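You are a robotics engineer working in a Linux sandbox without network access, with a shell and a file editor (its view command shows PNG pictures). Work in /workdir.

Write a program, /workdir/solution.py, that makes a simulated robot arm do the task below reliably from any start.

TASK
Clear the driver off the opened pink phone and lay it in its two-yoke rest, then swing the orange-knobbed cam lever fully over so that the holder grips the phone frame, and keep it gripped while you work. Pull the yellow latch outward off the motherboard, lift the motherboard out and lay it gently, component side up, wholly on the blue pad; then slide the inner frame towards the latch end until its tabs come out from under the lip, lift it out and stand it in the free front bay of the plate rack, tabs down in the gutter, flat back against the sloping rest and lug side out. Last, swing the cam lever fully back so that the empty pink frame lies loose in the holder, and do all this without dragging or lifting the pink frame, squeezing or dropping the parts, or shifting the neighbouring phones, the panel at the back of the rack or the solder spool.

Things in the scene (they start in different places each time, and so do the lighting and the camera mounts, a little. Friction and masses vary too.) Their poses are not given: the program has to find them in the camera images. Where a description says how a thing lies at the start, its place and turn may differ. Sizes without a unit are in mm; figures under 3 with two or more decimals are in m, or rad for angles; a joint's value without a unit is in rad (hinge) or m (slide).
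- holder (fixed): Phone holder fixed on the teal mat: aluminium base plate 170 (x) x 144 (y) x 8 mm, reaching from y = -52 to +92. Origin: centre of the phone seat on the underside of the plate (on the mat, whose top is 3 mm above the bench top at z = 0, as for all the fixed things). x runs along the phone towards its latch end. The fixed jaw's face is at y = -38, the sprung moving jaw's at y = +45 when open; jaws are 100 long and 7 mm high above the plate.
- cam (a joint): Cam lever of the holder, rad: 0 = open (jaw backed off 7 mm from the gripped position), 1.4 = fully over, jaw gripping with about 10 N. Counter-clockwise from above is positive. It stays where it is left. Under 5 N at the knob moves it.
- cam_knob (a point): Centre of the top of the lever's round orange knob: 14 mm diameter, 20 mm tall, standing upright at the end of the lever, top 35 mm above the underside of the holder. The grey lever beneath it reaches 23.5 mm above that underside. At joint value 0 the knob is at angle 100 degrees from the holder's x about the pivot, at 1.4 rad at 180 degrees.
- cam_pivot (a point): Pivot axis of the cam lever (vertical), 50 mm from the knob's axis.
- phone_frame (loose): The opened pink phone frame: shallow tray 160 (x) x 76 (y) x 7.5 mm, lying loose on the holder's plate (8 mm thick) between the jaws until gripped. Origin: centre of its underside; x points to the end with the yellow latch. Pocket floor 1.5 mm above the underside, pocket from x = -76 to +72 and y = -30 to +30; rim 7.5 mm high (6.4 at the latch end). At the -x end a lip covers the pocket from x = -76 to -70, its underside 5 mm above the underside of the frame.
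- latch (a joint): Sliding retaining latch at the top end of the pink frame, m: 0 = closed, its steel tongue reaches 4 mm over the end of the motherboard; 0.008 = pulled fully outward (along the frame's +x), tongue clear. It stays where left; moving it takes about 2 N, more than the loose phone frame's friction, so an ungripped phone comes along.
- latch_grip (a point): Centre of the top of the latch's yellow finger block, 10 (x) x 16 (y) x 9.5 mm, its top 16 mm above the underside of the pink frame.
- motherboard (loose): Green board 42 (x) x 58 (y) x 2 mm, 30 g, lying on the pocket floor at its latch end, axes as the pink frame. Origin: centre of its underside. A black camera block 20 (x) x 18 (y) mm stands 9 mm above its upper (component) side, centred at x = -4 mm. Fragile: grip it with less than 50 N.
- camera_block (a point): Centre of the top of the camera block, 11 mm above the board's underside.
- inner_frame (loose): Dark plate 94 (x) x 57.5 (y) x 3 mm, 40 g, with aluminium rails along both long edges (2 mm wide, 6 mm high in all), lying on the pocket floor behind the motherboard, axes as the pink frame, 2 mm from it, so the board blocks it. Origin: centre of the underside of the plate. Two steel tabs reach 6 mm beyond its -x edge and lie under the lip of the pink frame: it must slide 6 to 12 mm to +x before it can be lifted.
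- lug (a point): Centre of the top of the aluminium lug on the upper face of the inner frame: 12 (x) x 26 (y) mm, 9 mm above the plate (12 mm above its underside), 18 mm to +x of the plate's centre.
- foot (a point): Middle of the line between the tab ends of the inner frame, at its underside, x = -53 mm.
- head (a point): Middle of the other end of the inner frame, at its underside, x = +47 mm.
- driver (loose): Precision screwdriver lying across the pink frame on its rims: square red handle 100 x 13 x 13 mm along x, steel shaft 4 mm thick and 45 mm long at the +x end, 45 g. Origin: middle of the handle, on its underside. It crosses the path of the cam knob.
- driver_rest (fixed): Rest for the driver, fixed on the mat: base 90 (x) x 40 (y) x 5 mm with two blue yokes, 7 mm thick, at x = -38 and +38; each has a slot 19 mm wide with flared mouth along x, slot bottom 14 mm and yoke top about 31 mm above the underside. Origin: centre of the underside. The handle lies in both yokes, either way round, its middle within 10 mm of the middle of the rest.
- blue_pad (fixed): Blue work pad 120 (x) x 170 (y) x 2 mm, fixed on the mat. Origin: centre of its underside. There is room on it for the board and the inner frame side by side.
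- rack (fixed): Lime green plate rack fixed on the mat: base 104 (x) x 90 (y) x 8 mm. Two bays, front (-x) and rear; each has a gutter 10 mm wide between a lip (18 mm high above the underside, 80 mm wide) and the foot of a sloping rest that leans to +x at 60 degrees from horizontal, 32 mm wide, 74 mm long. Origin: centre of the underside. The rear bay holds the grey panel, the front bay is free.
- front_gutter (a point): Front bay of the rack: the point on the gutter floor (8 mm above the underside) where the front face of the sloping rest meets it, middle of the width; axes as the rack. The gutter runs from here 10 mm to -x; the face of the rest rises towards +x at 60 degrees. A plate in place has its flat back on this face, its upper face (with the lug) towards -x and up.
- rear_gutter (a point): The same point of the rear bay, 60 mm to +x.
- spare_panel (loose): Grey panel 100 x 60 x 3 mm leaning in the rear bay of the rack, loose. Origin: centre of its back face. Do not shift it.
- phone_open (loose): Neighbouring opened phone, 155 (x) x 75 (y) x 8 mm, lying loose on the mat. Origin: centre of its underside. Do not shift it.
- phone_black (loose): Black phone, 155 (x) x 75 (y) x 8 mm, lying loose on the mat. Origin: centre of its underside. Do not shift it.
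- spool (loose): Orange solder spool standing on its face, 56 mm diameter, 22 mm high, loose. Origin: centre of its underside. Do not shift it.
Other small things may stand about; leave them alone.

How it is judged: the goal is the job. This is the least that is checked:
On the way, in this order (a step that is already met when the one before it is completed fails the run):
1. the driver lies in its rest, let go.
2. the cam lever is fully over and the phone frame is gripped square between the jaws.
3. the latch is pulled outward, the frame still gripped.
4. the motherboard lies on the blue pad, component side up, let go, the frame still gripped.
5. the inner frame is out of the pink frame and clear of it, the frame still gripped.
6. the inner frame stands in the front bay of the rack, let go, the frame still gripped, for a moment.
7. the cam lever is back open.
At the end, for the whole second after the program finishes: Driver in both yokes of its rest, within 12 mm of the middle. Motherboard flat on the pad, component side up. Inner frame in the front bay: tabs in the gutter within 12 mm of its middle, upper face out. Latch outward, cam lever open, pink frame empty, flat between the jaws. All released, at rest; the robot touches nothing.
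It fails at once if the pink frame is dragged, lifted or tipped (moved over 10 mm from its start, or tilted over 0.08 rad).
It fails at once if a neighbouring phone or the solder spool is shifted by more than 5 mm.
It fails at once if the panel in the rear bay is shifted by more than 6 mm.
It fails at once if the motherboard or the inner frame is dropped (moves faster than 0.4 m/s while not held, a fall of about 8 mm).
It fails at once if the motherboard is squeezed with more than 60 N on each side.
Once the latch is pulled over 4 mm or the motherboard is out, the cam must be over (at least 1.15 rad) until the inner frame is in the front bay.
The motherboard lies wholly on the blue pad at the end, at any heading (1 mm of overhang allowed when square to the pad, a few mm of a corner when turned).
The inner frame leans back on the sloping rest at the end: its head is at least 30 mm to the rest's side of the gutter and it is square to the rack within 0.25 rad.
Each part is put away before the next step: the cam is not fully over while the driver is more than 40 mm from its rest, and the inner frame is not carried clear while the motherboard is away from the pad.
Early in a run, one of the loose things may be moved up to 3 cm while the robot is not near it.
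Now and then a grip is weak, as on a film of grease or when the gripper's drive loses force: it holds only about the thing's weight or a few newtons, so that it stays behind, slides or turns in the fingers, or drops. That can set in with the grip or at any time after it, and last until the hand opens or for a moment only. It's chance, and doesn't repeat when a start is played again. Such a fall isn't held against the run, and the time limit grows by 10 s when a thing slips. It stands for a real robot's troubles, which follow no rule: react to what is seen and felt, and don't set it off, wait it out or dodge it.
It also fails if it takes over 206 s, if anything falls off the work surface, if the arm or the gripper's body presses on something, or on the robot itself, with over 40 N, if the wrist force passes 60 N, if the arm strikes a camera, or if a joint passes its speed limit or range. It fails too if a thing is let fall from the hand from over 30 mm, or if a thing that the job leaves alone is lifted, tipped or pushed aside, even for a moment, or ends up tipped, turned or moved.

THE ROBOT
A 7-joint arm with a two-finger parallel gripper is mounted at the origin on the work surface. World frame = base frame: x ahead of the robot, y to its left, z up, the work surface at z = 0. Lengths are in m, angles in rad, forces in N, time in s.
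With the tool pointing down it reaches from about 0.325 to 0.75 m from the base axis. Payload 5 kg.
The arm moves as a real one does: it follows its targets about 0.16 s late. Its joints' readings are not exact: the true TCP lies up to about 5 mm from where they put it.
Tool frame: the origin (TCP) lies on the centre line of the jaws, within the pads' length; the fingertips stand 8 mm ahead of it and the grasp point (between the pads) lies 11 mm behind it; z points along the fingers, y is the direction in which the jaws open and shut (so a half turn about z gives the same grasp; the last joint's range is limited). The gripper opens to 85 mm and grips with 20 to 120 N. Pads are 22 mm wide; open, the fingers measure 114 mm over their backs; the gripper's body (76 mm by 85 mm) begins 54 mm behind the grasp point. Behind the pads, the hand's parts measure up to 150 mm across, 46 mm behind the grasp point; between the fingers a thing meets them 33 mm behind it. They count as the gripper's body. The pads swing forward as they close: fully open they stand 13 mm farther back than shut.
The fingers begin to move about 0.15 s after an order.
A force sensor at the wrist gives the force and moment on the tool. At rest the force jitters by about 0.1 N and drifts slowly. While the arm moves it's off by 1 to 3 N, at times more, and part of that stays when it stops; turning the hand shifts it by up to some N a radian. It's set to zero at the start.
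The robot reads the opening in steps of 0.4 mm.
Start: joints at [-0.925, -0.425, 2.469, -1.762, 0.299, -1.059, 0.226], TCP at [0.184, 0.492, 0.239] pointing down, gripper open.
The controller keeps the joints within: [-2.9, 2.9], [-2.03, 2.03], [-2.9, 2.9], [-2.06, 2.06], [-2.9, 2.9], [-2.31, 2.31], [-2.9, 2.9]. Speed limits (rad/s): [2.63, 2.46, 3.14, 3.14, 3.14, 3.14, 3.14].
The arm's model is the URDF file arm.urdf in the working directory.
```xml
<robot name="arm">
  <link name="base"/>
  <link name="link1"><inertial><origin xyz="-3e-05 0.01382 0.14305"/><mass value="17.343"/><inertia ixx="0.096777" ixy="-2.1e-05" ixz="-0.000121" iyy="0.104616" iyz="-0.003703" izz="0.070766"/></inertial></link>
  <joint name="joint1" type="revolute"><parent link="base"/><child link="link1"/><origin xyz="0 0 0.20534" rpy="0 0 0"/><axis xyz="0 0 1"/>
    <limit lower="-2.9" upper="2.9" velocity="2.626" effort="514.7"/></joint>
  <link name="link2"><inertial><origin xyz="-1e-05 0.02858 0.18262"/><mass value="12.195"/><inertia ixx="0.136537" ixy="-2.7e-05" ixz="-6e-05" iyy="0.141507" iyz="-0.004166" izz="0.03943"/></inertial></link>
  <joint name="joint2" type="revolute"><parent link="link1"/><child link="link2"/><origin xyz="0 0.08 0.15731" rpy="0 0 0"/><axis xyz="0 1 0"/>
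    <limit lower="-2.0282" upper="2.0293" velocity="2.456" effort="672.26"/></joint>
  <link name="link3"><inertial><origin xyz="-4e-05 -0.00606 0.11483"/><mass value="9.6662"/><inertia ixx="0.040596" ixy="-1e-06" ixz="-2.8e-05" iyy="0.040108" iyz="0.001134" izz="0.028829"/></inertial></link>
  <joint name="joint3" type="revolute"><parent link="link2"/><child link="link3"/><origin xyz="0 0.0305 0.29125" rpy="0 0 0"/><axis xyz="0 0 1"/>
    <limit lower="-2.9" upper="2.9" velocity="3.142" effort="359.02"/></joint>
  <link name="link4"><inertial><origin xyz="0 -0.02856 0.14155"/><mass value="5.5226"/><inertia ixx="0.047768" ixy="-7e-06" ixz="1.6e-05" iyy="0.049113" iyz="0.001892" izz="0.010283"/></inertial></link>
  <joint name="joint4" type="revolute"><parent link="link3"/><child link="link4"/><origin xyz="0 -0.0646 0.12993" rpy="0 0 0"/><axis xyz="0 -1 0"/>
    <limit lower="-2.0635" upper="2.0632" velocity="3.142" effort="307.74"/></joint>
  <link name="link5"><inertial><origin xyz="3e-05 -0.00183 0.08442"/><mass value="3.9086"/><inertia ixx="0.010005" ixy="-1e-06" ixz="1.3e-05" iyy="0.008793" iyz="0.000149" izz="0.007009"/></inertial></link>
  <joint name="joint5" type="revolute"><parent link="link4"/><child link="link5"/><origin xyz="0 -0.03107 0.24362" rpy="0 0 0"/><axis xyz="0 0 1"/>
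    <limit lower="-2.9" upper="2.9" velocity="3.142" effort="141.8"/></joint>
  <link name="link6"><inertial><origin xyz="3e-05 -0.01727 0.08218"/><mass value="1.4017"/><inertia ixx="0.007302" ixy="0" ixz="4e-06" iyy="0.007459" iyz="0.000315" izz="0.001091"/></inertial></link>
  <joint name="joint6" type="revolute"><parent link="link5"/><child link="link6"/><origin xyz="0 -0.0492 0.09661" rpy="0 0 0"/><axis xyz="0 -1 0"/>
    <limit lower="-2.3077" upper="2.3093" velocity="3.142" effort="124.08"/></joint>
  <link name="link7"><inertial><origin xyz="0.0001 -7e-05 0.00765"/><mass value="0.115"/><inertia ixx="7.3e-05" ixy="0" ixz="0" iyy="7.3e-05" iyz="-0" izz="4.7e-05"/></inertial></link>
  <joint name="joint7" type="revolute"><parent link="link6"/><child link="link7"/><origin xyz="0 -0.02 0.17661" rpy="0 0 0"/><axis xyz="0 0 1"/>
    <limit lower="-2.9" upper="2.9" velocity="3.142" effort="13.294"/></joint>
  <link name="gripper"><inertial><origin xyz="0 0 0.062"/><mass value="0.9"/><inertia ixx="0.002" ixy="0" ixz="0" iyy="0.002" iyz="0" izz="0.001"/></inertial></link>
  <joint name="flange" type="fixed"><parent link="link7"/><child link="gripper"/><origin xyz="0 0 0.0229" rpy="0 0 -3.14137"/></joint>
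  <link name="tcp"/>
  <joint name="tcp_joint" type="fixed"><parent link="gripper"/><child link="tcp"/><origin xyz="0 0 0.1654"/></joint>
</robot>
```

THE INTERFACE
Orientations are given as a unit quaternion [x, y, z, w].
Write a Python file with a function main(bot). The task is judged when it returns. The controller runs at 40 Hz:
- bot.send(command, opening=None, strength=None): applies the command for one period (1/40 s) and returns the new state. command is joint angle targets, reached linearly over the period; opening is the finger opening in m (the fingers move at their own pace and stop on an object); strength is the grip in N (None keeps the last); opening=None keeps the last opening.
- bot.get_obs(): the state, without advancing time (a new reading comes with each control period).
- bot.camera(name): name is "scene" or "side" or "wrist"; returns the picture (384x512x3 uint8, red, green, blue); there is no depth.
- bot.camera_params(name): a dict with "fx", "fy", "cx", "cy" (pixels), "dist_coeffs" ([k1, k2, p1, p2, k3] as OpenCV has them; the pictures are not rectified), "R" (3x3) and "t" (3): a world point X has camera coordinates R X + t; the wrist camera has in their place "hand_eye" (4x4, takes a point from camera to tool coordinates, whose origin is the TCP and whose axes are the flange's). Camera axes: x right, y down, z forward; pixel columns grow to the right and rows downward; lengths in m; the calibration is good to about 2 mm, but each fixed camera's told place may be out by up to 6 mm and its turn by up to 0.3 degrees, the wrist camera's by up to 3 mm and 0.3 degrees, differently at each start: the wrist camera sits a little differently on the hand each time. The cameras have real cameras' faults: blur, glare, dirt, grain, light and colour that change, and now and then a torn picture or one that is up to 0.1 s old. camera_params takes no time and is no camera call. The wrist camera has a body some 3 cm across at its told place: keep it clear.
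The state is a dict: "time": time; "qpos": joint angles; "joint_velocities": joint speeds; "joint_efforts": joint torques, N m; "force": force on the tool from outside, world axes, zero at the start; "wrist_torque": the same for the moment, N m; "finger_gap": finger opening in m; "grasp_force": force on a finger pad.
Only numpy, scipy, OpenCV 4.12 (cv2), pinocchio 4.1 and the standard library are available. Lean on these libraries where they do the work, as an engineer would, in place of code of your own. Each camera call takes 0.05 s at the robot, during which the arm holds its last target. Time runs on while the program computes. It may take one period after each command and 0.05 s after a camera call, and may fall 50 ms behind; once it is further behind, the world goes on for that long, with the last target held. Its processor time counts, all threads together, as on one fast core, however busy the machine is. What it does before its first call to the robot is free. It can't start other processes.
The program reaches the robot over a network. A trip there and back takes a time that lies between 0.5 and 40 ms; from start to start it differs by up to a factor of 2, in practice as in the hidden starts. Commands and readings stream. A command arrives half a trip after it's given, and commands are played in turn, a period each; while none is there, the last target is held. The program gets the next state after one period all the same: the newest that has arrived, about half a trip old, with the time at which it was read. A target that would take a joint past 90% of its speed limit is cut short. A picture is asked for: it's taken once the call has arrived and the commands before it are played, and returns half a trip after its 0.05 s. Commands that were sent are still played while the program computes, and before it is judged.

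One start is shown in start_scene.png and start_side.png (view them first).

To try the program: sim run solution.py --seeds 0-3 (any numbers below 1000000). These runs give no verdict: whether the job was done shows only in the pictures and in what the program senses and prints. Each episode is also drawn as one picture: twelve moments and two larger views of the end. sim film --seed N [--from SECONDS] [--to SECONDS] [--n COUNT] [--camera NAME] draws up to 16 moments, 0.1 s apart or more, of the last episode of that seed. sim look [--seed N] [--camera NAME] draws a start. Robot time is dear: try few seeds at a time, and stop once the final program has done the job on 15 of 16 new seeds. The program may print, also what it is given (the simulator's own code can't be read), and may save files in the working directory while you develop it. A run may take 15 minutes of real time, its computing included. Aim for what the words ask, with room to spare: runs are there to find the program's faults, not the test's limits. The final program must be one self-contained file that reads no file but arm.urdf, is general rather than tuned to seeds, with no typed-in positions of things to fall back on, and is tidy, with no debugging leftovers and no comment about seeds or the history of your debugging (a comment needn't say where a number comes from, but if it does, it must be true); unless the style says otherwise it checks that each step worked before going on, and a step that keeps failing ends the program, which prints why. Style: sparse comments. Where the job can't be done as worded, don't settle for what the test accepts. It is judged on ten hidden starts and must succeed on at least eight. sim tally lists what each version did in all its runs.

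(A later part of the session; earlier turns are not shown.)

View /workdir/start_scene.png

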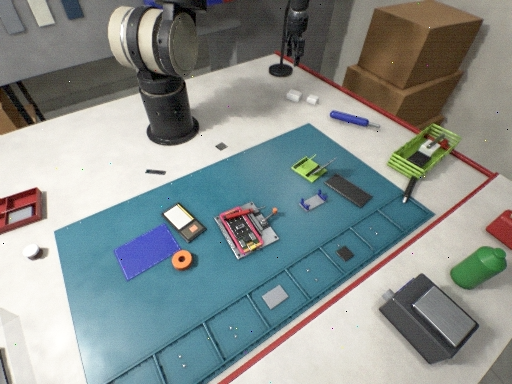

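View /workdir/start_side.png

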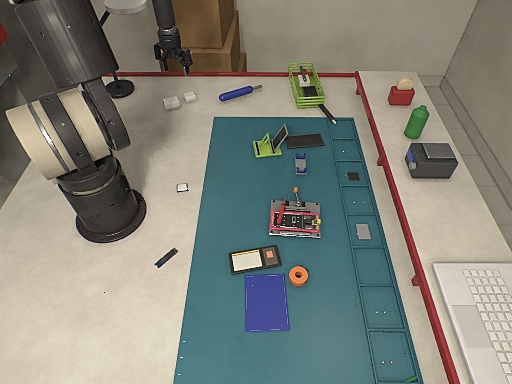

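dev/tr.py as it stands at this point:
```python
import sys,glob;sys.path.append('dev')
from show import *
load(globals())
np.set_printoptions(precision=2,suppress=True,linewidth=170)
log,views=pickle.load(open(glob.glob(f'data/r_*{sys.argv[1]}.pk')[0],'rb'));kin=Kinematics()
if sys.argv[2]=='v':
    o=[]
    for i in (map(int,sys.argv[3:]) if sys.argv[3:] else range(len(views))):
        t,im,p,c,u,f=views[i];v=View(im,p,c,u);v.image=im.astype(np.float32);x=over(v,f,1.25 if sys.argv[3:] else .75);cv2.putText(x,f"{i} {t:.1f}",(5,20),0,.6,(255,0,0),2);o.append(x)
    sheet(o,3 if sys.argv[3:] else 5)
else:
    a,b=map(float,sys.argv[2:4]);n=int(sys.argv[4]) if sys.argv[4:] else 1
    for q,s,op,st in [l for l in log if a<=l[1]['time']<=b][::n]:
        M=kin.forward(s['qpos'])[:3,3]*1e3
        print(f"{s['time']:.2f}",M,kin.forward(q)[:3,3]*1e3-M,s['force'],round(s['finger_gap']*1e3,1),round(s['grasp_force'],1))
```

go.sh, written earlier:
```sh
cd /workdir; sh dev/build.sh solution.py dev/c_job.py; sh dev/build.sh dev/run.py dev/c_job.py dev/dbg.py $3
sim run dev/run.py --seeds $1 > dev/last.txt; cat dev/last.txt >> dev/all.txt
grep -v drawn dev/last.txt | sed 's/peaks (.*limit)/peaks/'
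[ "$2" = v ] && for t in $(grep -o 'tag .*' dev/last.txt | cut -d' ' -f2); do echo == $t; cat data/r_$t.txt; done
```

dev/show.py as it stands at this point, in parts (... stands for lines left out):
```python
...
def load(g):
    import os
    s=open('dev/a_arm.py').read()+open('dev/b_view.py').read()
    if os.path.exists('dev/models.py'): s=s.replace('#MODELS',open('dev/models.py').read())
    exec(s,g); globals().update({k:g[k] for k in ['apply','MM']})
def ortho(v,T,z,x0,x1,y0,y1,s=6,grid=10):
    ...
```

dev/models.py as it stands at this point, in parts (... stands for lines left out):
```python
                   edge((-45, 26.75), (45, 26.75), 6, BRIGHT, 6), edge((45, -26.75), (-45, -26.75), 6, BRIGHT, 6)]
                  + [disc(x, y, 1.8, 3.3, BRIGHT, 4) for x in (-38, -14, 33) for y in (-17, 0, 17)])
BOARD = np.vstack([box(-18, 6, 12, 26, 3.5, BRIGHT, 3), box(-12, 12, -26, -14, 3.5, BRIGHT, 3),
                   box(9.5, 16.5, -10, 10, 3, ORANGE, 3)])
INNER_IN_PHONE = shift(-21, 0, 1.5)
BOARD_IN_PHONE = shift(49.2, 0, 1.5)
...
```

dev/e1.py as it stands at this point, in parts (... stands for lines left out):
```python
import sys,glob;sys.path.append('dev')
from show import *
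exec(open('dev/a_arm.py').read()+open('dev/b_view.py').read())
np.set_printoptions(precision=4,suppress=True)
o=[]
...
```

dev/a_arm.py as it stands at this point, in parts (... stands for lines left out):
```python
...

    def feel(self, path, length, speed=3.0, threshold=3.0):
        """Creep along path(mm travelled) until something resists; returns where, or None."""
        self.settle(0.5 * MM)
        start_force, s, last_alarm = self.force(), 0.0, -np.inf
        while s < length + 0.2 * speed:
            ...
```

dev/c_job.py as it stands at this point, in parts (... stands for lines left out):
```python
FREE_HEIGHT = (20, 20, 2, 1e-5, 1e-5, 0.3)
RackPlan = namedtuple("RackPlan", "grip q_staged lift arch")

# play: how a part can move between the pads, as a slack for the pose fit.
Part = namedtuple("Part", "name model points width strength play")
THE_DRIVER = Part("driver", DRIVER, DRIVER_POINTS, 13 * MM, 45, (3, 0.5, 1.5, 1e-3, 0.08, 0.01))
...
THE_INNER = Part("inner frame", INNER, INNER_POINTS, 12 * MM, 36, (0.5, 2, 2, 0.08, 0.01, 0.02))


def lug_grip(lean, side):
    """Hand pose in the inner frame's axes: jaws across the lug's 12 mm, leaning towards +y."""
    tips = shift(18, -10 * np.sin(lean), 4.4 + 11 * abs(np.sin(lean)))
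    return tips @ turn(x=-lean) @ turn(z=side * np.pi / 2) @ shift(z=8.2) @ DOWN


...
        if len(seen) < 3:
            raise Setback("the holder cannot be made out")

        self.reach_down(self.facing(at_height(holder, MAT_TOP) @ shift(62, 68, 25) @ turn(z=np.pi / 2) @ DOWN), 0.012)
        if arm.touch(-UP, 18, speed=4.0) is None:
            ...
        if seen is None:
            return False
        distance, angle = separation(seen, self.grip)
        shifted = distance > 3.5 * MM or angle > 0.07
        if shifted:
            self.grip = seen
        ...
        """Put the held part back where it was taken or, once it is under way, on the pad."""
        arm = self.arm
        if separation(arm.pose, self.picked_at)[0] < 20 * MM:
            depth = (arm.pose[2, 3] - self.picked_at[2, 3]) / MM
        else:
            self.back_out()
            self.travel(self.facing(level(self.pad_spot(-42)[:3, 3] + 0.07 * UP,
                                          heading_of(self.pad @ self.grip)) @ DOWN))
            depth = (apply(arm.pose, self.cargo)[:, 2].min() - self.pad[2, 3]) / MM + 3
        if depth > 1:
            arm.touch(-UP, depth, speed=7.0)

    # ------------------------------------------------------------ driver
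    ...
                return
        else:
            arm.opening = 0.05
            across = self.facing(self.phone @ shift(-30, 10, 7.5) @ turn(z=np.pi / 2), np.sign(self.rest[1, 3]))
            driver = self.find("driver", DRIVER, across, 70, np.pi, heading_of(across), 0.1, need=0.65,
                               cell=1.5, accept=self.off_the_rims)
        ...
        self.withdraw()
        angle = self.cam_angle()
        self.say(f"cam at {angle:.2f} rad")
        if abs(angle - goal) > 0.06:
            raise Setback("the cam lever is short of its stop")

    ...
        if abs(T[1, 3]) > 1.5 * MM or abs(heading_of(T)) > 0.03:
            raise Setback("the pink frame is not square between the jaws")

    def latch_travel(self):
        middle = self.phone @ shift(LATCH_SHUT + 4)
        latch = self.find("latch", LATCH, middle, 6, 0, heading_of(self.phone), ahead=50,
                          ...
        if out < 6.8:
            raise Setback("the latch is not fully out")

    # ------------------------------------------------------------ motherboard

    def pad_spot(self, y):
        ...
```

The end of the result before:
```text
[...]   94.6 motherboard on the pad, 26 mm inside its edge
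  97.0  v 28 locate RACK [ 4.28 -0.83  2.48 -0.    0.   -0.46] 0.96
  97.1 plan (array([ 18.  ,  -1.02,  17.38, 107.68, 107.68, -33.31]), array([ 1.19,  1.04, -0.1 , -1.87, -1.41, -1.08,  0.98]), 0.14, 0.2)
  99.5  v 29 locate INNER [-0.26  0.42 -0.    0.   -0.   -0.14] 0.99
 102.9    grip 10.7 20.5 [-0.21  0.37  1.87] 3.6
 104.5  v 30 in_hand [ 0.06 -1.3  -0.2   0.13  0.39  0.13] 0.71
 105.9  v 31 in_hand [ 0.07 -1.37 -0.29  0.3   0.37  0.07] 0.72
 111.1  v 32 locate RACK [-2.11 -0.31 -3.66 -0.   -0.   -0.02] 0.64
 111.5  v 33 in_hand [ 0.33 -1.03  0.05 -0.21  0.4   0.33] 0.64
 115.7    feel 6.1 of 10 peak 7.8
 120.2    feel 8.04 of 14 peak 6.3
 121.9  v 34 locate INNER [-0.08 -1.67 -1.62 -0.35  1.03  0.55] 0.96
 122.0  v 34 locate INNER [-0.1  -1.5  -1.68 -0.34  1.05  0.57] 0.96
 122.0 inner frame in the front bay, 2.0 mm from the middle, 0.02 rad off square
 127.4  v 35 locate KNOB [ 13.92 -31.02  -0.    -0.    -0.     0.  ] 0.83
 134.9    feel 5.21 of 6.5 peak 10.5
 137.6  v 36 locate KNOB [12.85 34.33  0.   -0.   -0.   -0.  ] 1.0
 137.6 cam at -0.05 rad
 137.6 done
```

```bash
cd /workdir; python3 dev/tr.py 27360 v 11 12 16 21 22 23 25 26 27 30 33 34; cp $(ls -t pics/film* | head -1) dev/m2.png; grep "v 21" data/r_*27360.txt; python3 dev/tr.py 27360 72.8 77 5; python3 dev/tr.py 27360 102.6 105.5 3
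```

View /workdir/dev/m.png

View /workdir/dev/m2.png

```text
  69.2  v 21 locate FULL_PHONE [-0.53 -4.41  0.   -0.    0.   -0.33] 0.91
72.82 [681.82 -84.08  29.44] [-0.01 -0.02  0.3 ] [ 6.91 -8.56  0.1 ] 27.9 0.0
72.94 [681.81 -84.08  29.44] [-0.   -0.02  0.3 ] [ 6.96 -8.46  0.13] 27.9 0.0
73.07 [681.83 -84.64  29.56] [-0.02  0.54  0.18] [  7.24 -14.01   2.53] 14.7 20.5
73.19 [681.74 -85.13  29.58] [0.07 1.03 0.16] [  6.33 -10.93   1.36] 14.7 20.4
73.32 [681.74 -85.13  29.58] [0.07 1.03 0.16] [  6.24 -11.11   1.36] 14.7 20.4
73.44 [681.74 -85.06  29.57] [0.08 0.96 0.17] [  6.51 -12.87   1.92] 14.7 20.4
73.57 [681.74 -84.98  29.59] [0.07 0.88 0.14] [  6.21 -13.63   0.62] 14.7 20.3
73.69 [681.75 -84.94  29.62] [0.07 0.84 0.12] [  5.95 -13.73  -0.66] 14.7 20.2
73.82 [681.74 -84.94  29.62] [0.07 0.84 0.12] [  5.94 -13.72  -0.7 ] 14.7 20.2
73.94 [681.75 -84.94  29.62] [0.07 0.84 0.12] [  5.92 -13.63  -0.73] 14.7 20.2
74.07 [681.74 -84.94  29.62] [0.07 0.84 0.12] [  5.86 -13.68  -0.68] 14.7 20.2
74.19 [681.75 -84.94  29.62] [0.07 0.85 0.12] [  5.89 -13.69  -0.68] 14.7 20.2
74.32 [681.75 -84.94  29.62] [0.07 0.84 0.12] [  6.   -13.72  -0.74] 14.7 20.2
74.44 [681.75 -84.94  29.62] [0.07 0.84 0.12] [  5.84 -13.75  -0.66] 14.7 20.2
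74.57 [681.72 -84.94  29.62] [0.58 0.76 0.12] [  6.89 -13.71  -0.86] 14.7 20.2
74.69 [681.73 -84.74  29.74] [ 1.06  0.47 -0.  ] [  6.68 -15.32  -2.73] 14.7 20.0
74.82 [681.89 -84.51  29.92] [ 1.4   0.15 -0.18] [  3.68 -15.51  -2.98] 14.7 20.0
74.94 [682.22 -84.58  29.8 ] [ 1.56  0.13 -0.06] [  3.52 -15.08  -1.25] 14.7 20.2
75.07 [682.76 -84.68  29.79] [ 1.51  0.15 -0.05] [  3.44 -15.    -1.09] 14.7 20.2
75.19 [683.24 -84.76  29.81] [ 1.53  0.15 -0.06] [  3.63 -15.03  -1.47] 14.7 20.2
75.32 [683.73 -84.85  29.81] [ 1.53  0.15 -0.06] [  3.54 -14.99  -1.14] 14.7 20.2
75.44 [684.23 -84.94  29.81] [ 1.53  0.16 -0.06] [  3.52 -15.12  -1.09] 14.7 20.2
75.57 [684.72 -85.03  29.81] [ 1.53  0.16 -0.06] [  3.54 -15.3   -1.2 ] 14.7 20.2
75.69 [685.21 -85.12  29.81] [ 1.53  0.17 -0.06] [  3.44 -15.76  -1.03] 14.7 20.2
75.82 [685.7  -85.21  29.81] [ 1.53  0.17 -0.06] [  3.64 -15.4   -0.82] 14.7 20.2
75.94 [686.19 -85.3   29.81] [ 1.53  0.17 -0.05] [  3.46 -15.13  -1.12] 14.7 20.2
76.07 [686.69 -85.39  29.81] [ 1.53  0.17 -0.05] [  3.23 -15.4   -0.97] 14.7 20.2
76.19 [687.18 -85.47  29.81] [ 1.53  0.18 -0.05] [  3.43 -15.45  -1.15] 14.7 20.2
76.32 [687.67 -85.56  29.81] [ 1.53  0.18 -0.05] [  3.34 -15.16  -1.16] 14.7 20.2
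76.44 [688.17 -85.65  29.81] [ 1.53  0.18 -0.05] [  3.47 -15.06  -1.25] 14.7 20.2
76.57 [688.66 -85.74  29.81] [ 1.33  0.22 -0.05] [  3.34 -15.43  -1.29] 14.7 20.2
76.69 [689.02 -85.81  29.75] [0.97 0.29 0.01] [  3.34 -15.12   0.68] 14.7 20.4
76.82 [689.11 -85.83  29.77] [ 0.88  0.31 -0.01] [  3.32 -15.02   0.04] 14.7 20.3
76.94 [689.18 -85.67  29.78] [ 0.81  0.15 -0.02] [ 6.58 -7.93 -0.04] 19.5 0.0
102.62 [599.99 -70.31  30.08] [-0.12 -0.03  0.02] [-2.02 -1.78 -4.95] 23.1 0.0
102.69 [599.99 -70.31  30.09] [-0.12 -0.03  0.02] [-2.05 -1.78 -4.97] 21.5 0.0
102.77 [599.99 -70.32  30.1 ] [-0.12 -0.02  0.01] [-1.99 -0.91 -1.54] 11.1 14.3
102.84 [600.02 -70.35  30.13] [-0.14  0.02 -0.02] [-2.24 -1.23 -2.88] 10.7 20.5
102.92 [600.01 -70.36  30.13] [-0.14  0.02 -0.02] [-2.25 -1.37 -3.07] 10.7 20.5
102.99 [600.02 -70.36  30.13] [-0.13  0.02 -0.02] [-2.29 -1.28 -3.07] 10.7 20.5
103.07 [600.02 -70.36  30.13] [-0.04  0.   -0.02] [-2.32 -1.19 -3.04] 10.7 20.5
103.14 [600.02 -70.36  30.13] [ 0.18 -0.03 -0.02] [-2.25 -1.36 -3.04] 10.7 20.5
103.22 [600.02 -70.36  30.13] [ 0.55 -0.1  -0.02] [-2.28 -1.31 -3.02] 10.7 20.5
103.29 [600.1  -70.43  30.2 ] [ 0.99 -0.12 -0.09] [-2.17 -1.69 -4.88] 10.7 20.3
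103.37 [600.55 -70.66  30.52] [ 1.21 -0.   -0.41] [-2.25 -1.3  -5.15] 10.7 20.3
103.44 [601.23 -70.87  30.68] [ 1.32  0.07 -0.56] [-2.01 -1.79 -5.4 ] 10.7 20.3
103.52 [601.86 -70.89  30.48] [ 1.57 -0.07 -0.36] [-2.01 -1.29 -5.55] 10.7 20.3
103.59 [602.52 -70.94  30.22] [ 1.81 -0.17 -0.1 ] [-2.48 -1.82 -5.64] 10.7 20.3
103.67 [603.29 -71.14  30.14] [ 1.95 -0.12 -0.01] [-2.87 -1.26 -3.47] 10.7 20.5
103.74 [604.17 -71.35  30.13] [ 1.92 -0.07 -0.01] [-2.83 -1.39 -2.99] 10.7 20.5
103.82 [605.08 -71.48  30.13] [ 1.77 -0.07 -0.  ] [-2.43 -1.71 -2.46] 10.7 20.5
103.89 [605.92 -71.58  30.13] [ 1.55 -0.08  0.  ] [-2.84 -1.58 -2.4 ] 10.7 20.5
103.97 [606.68 -71.67  30.13] [ 1.27 -0.07  0.01] [-2.51 -1.75 -2.45] 10.7 20.6
104.04 [607.3  -71.77  30.12] [ 0.97 -0.03  0.01] [-2.77 -1.45 -2.25] 10.7 20.6
104.12 [607.77 -71.85  30.12] [0.67 0.02 0.01] [-2.33 -1.05 -2.19] 10.7 20.6
104.19 [608.1  -71.89  30.12] [0.4  0.05 0.02] [-2.55 -1.43 -2.15] 10.7 20.6
104.27 [608.3  -71.89  30.12] [0.2  0.05 0.01] [-2.47 -1.44 -2.53] 10.7 20.6
104.34 [608.41 -71.85  30.13] [0.08 0.01 0.  ] [-2.15 -1.7  -3.07] 10.7 20.5
104.60 [608.53 -71.76  30.18] [-0.03 -0.07 -0.  ] [-1.9  -1.22 -2.99] 9.6 35.5
104.67 [608.54 -71.76  30.19] [-0.04 -0.07  0.46] [-1.88 -1.55 -3.37] 9.6 35.5
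104.75 [608.51 -71.77  30.2 ] [-0.02 -0.06  1.67] [-1.37 -1.43 -3.99] 9.6 35.4
104.83 [608.31 -71.86  30.32] [0.18 0.02 3.48] [-1.86 -1.38 -5.43] 9.6 35.2
104.90 [608.13 -71.97  31.05] [0.37 0.13 5.09] [-1.78 -1.82 -5.81] 9.6 35.2
104.97 [608.25 -71.99  32.78] [0.25 0.15 5.69] [-2.39 -1.86 -5.08] 9.6 35.2
105.05 [608.68 -71.86  35.35] [-0.18  0.03  5.05] [-2.4  -1.4  -4.86] 9.6 35.2
105.12 [609.12 -71.55  38.12] [-0.62 -0.29  3.5 ] [-1.78 -1.36 -4.36] 9.6 35.2
105.20 [609.39 -71.47  40.55] [-0.89 -0.37  1.55] [-1.88 -1.57 -5.12] 9.6 35.2
105.28 [609.45 -71.65  42.18] [-0.95 -0.19 -0.05] [-1.55 -2.16 -4.74] 9.6 35.2
105.35 [609.27 -71.86  42.72] [-0.77  0.02 -0.59] [-1.55 -1.75 -4.94] 9.6 35.2
105.42 [608.97 -71.97  42.62] [-0.47  0.14 -0.48] [-1.57 -1.99 -5.49] 9.6 35.2
105.50 [608.73 -72.05  42.37] [-0.23  0.21 -0.23] [-1.87 -1.81 -5.48] 9.6 35.2
```

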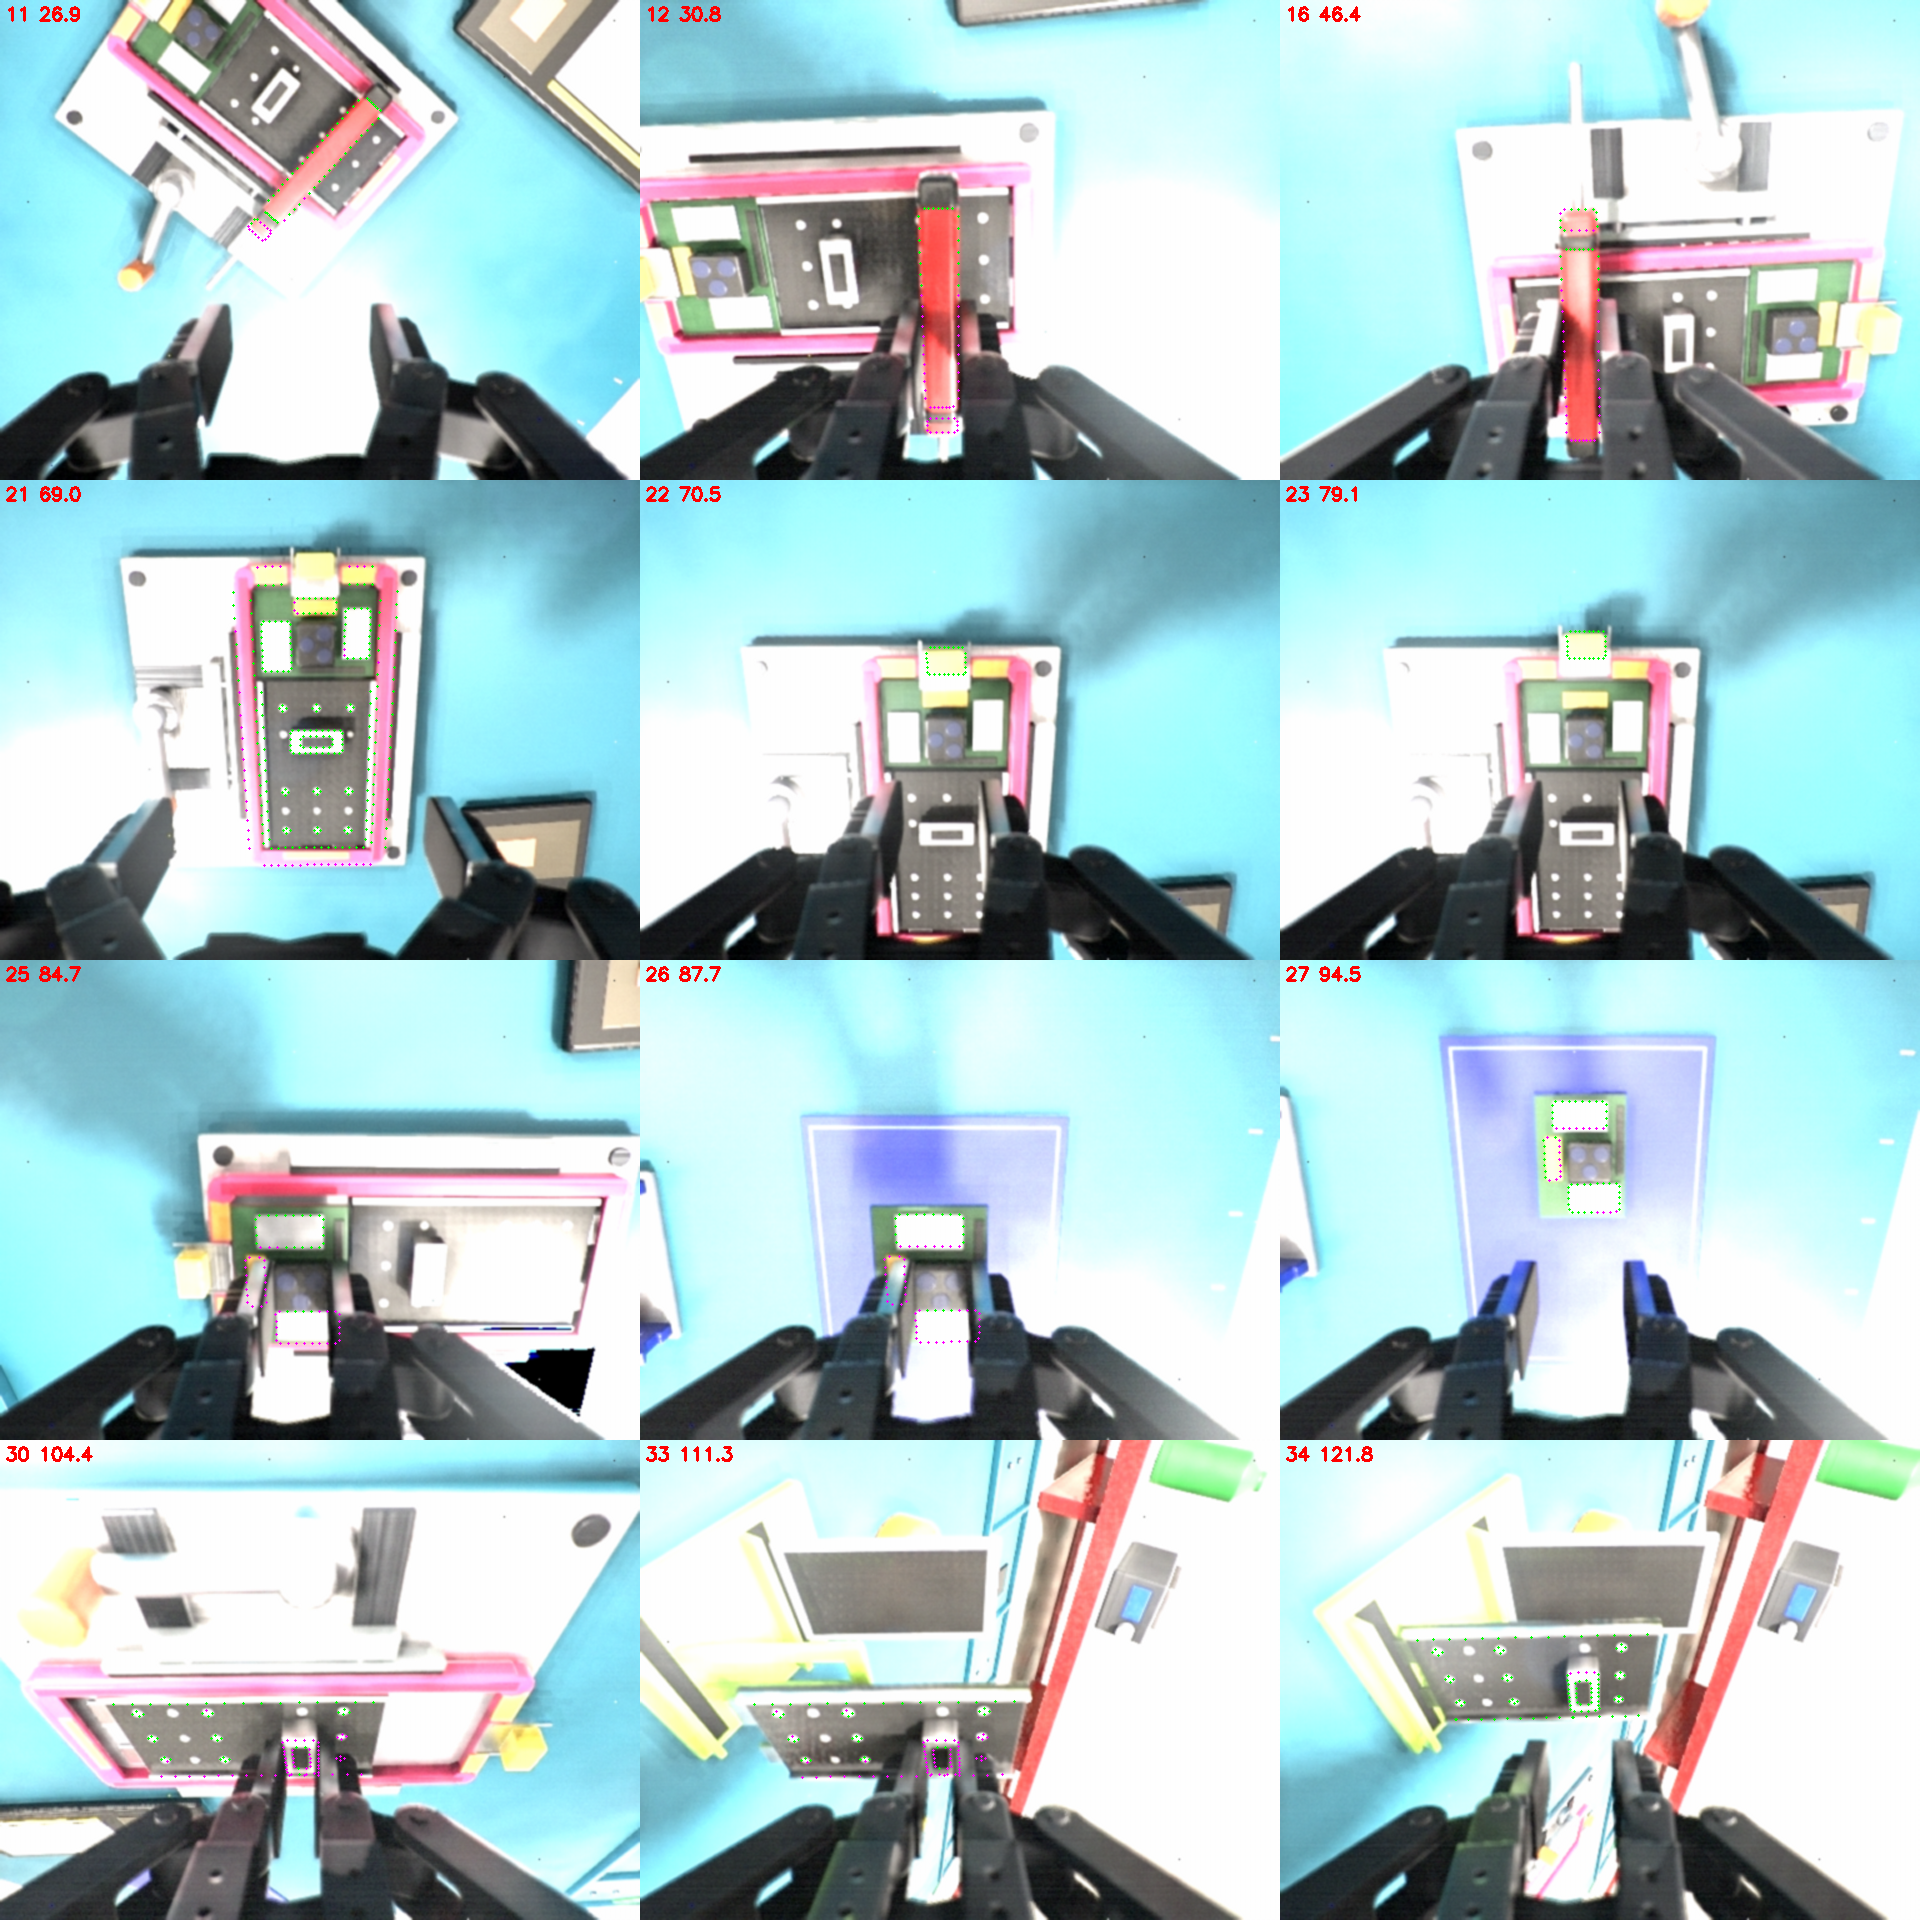

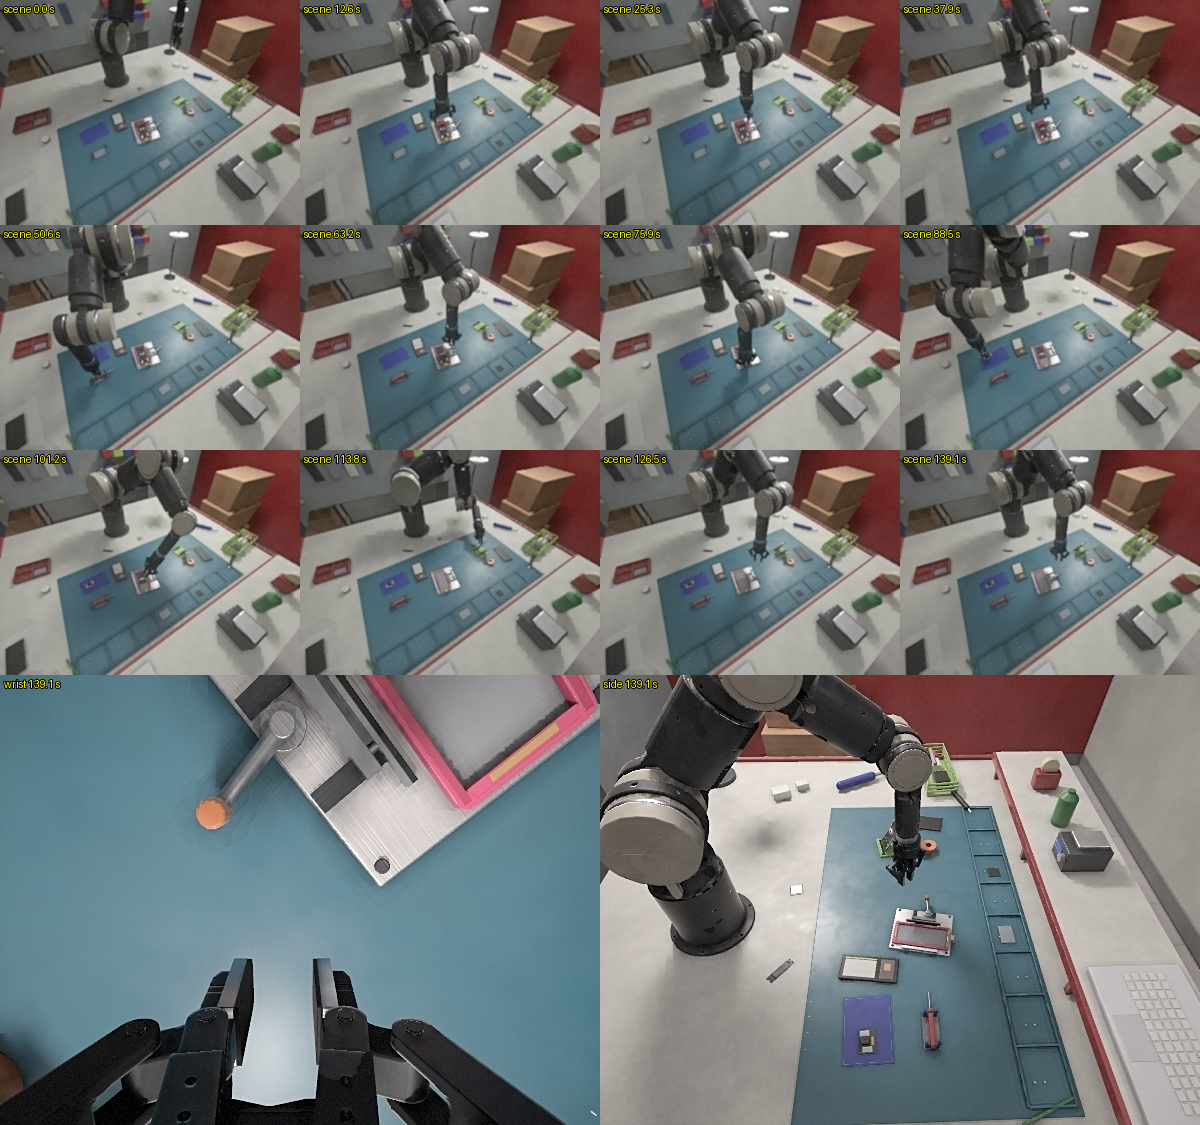

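```bash
cd /workdir; python3 - <<'E'
def sub(s,a,b,new):
    i=s.index(a);j=s.index(b,i) if b else len(s);return s[:i]+new+s[j:]
def rep(s,a,b):
    assert a in s,a
    return s.replace(a,b)
s=open('dev/models.py').read()
s=rep(s,"box(9.5, 16.5, -10, 10, 3, ORANGE, 3)])","""box(9.5, 16.5, -10, 10, 3, ORANGE, 3), box(-21, 21, -29, 29, 2, GREEN, 6),
                   box(-14, 6, -9, 9, 11, -GREEN, 5, 9)])""")
open('dev/models.py','w').write(s)
s=open('dev/a_arm.py').read()
s=rep(s,"self.settle(0.5 * MM)","self.settle(1.5 * MM)")
open('dev/a_arm.py','w').write(s)
s=open('dev/c_job.py').read()
s=sub(s,"# play: how","\n\n\ndef lug_grip",'''# play: how a part can move between the pads, as a slack for the pose fit; blur: how well its turn is seen there.
Part = namedtuple("Part", "name model points width strength play blur")
THE_DRIVER = Part("driver", DRIVER, DRIVER_POINTS, 13 * MM, 45, (3, 0.5, 1, 1e-3, 0.04, 0.01), 0.13)
THE_BOARD = Part("motherboard", BOARD, BOARD_POINTS, 20 * MM, 26, (0.5, 2, 1.5, 0.06, 0.01, 0.02), 0.11)
THE_INNER = Part("inner frame", INNER, INNER_POINTS, 11 * MM, 30, (0.5, 2, 2, 0.08, 0.01, 0.02), 0.07)''')
s=rep(s,"shifted = distance > 3.5 * MM or angle > 0.07","shifted = max(distance / (50 * MM), angle) > self.part.blur")
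s=rep(s,"if abs(angle - goal) > 0.06:","if sense * (goal - angle) > 0.05:")
s=sub(s,"    def latch_travel","    # ------------------------------------------------------------ motherboard",'''    def find_latch(self):
        """The finger block's pose, and how many mm it is out."""
        latch = self.find("latch", LATCH, self.phone @ shift(LATCH_SHUT + 4), 6, 0, heading_of(self.phone),
                          ahead=50, slack=(10, 2, 0.01, 1e-5, 1e-5, 1e-3))
        return latch, (inv(self.phone) @ latch)[0, 3] / MM - LATCH_SHUT

    def pull_latch(self):
        arm = self.arm
        arm.opening = 0.028
        latch, before = self.find_latch()
        self.reach_down(latch @ shift(z=18.2) @ DOWN, 0.028)
        arm.grip(15.5 * MM)
        arm.touch(self.phone[:3, 0], 9.6 - np.clip(before, 0, 7), speed=5.0, threshold=5.0)
        arm.release(0.028)
        self.withdraw()
        after = self.find_latch()[1]
        self.say(f"latch pulled from {before:.1f} to {after:.1f} mm")
        if after - min(before, 0) < 7:
            raise Setback("it is not fully out")

''')
s=rep(s,'''        if depth > 1:
            arm.touch(-UP, depth, speed=7.0)''','''        if depth > doubt + 1:
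            arm.line(shift(z=doubt - depth) @ arm.pose, 0.08)
        if depth > 1:
            arm.touch(-UP, min(depth, doubt), speed=2 + doubt / 8)''')
s=rep(s,"depth = (arm.pose[2, 3] - self.picked_at[2, 3]) / MM","depth, doubt = (arm.pose[2, 3] - self.picked_at[2, 3]) / MM, 7")
s=rep(s,"depth = (apply(arm.pose, self.cargo)[:, 2].min() - self.pad[2, 3]) / MM + 3","depth, doubt = (apply(arm.pose, self.cargo)[:, 2].min() - self.pad[2, 3]) / MM + 3, 16")
s=rep(s,"np.sign(self.rest[1, 3]))","np.pi / 2)")
open('dev/c_job.py','w').write(s)
E
sh dev/go.sh 7,44,54,55
```

```text
seed 7: ran (124.37 s, 1.58 s of it while the program computed)
  peaks: {'wrist_N': 15.94, 'joint_speed': 0.62}
  printed:
      39.4 s  driver in its rest, 0.1 mm from the middle
      53.3 s  cam at 1.43 rad
      64.8 s  latch pulled from -1.1 to 7.2 mm
      80.4 s  motherboard on the pad, 26 mm inside its edge
     107.5 s  inner frame in the front bay, 1.8 mm from the middle, 0.03 rad off square
     122.8 s  cam at -0.04 rad
     122.8 s  done
    tag 59_7_8392
seed 44: ran (117.22 s, 1.29 s of it while the program computed)
  peaks: {'wrist_N': 20.17, 'joint_speed': 0.64}
  printed:
      37.7 s  driver in its rest, 0.1 mm from the middle
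      50.5 s  cam at 1.41 rad
      61.8 s  latch pulled from -1.5 to 7.2 mm
      77.0 s  motherboard on the pad, 26 mm inside its edge
     100.6 s  inner frame in the front bay, 1.3 mm from the middle, 0.01 rad off square
     115.6 s  cam at -0.06 rad
     115.6 s  done
    tag 51_4_90764
seed 54: ran (124.42 s, 1.23 s of it while the program computed)
  peaks: {'wrist_N': 16.38, 'joint_speed': 0.62}
  printed:
      38.1 s  driver in its rest, 0.1 mm from the middle
      50.3 s  cam at 1.42 rad
      61.7 s  latch pulled from -1.3 to 7.1 mm
      76.9 s  motherboard on the pad, 26 mm inside its edge
     101.7 s  inner frame in the front bay, 1.0 mm from the middle, 0.02 rad off square
     114.1 s  unclamping: the arm cannot follow the path
     122.8 s  cam at -0.03 rad
     122.8 s  done
    tag 59_-8_6767
seed 55: ran (116.05 s, 1.72 s of it while the program computed)
  peaks: {'wrist_N': 16.37, 'joint_speed': 0.62}
  printed:
      30.7 s  driver: the arm cannot follow the path
      57.4 s  driver: the arm cannot follow the path
      81.7 s  driver: the arm cannot follow the path
     106.0 s  driver: the arm cannot follow the path
     114.6 s  giving up: driver failed 4 times
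    tag 61_-6_81689
4 run
```

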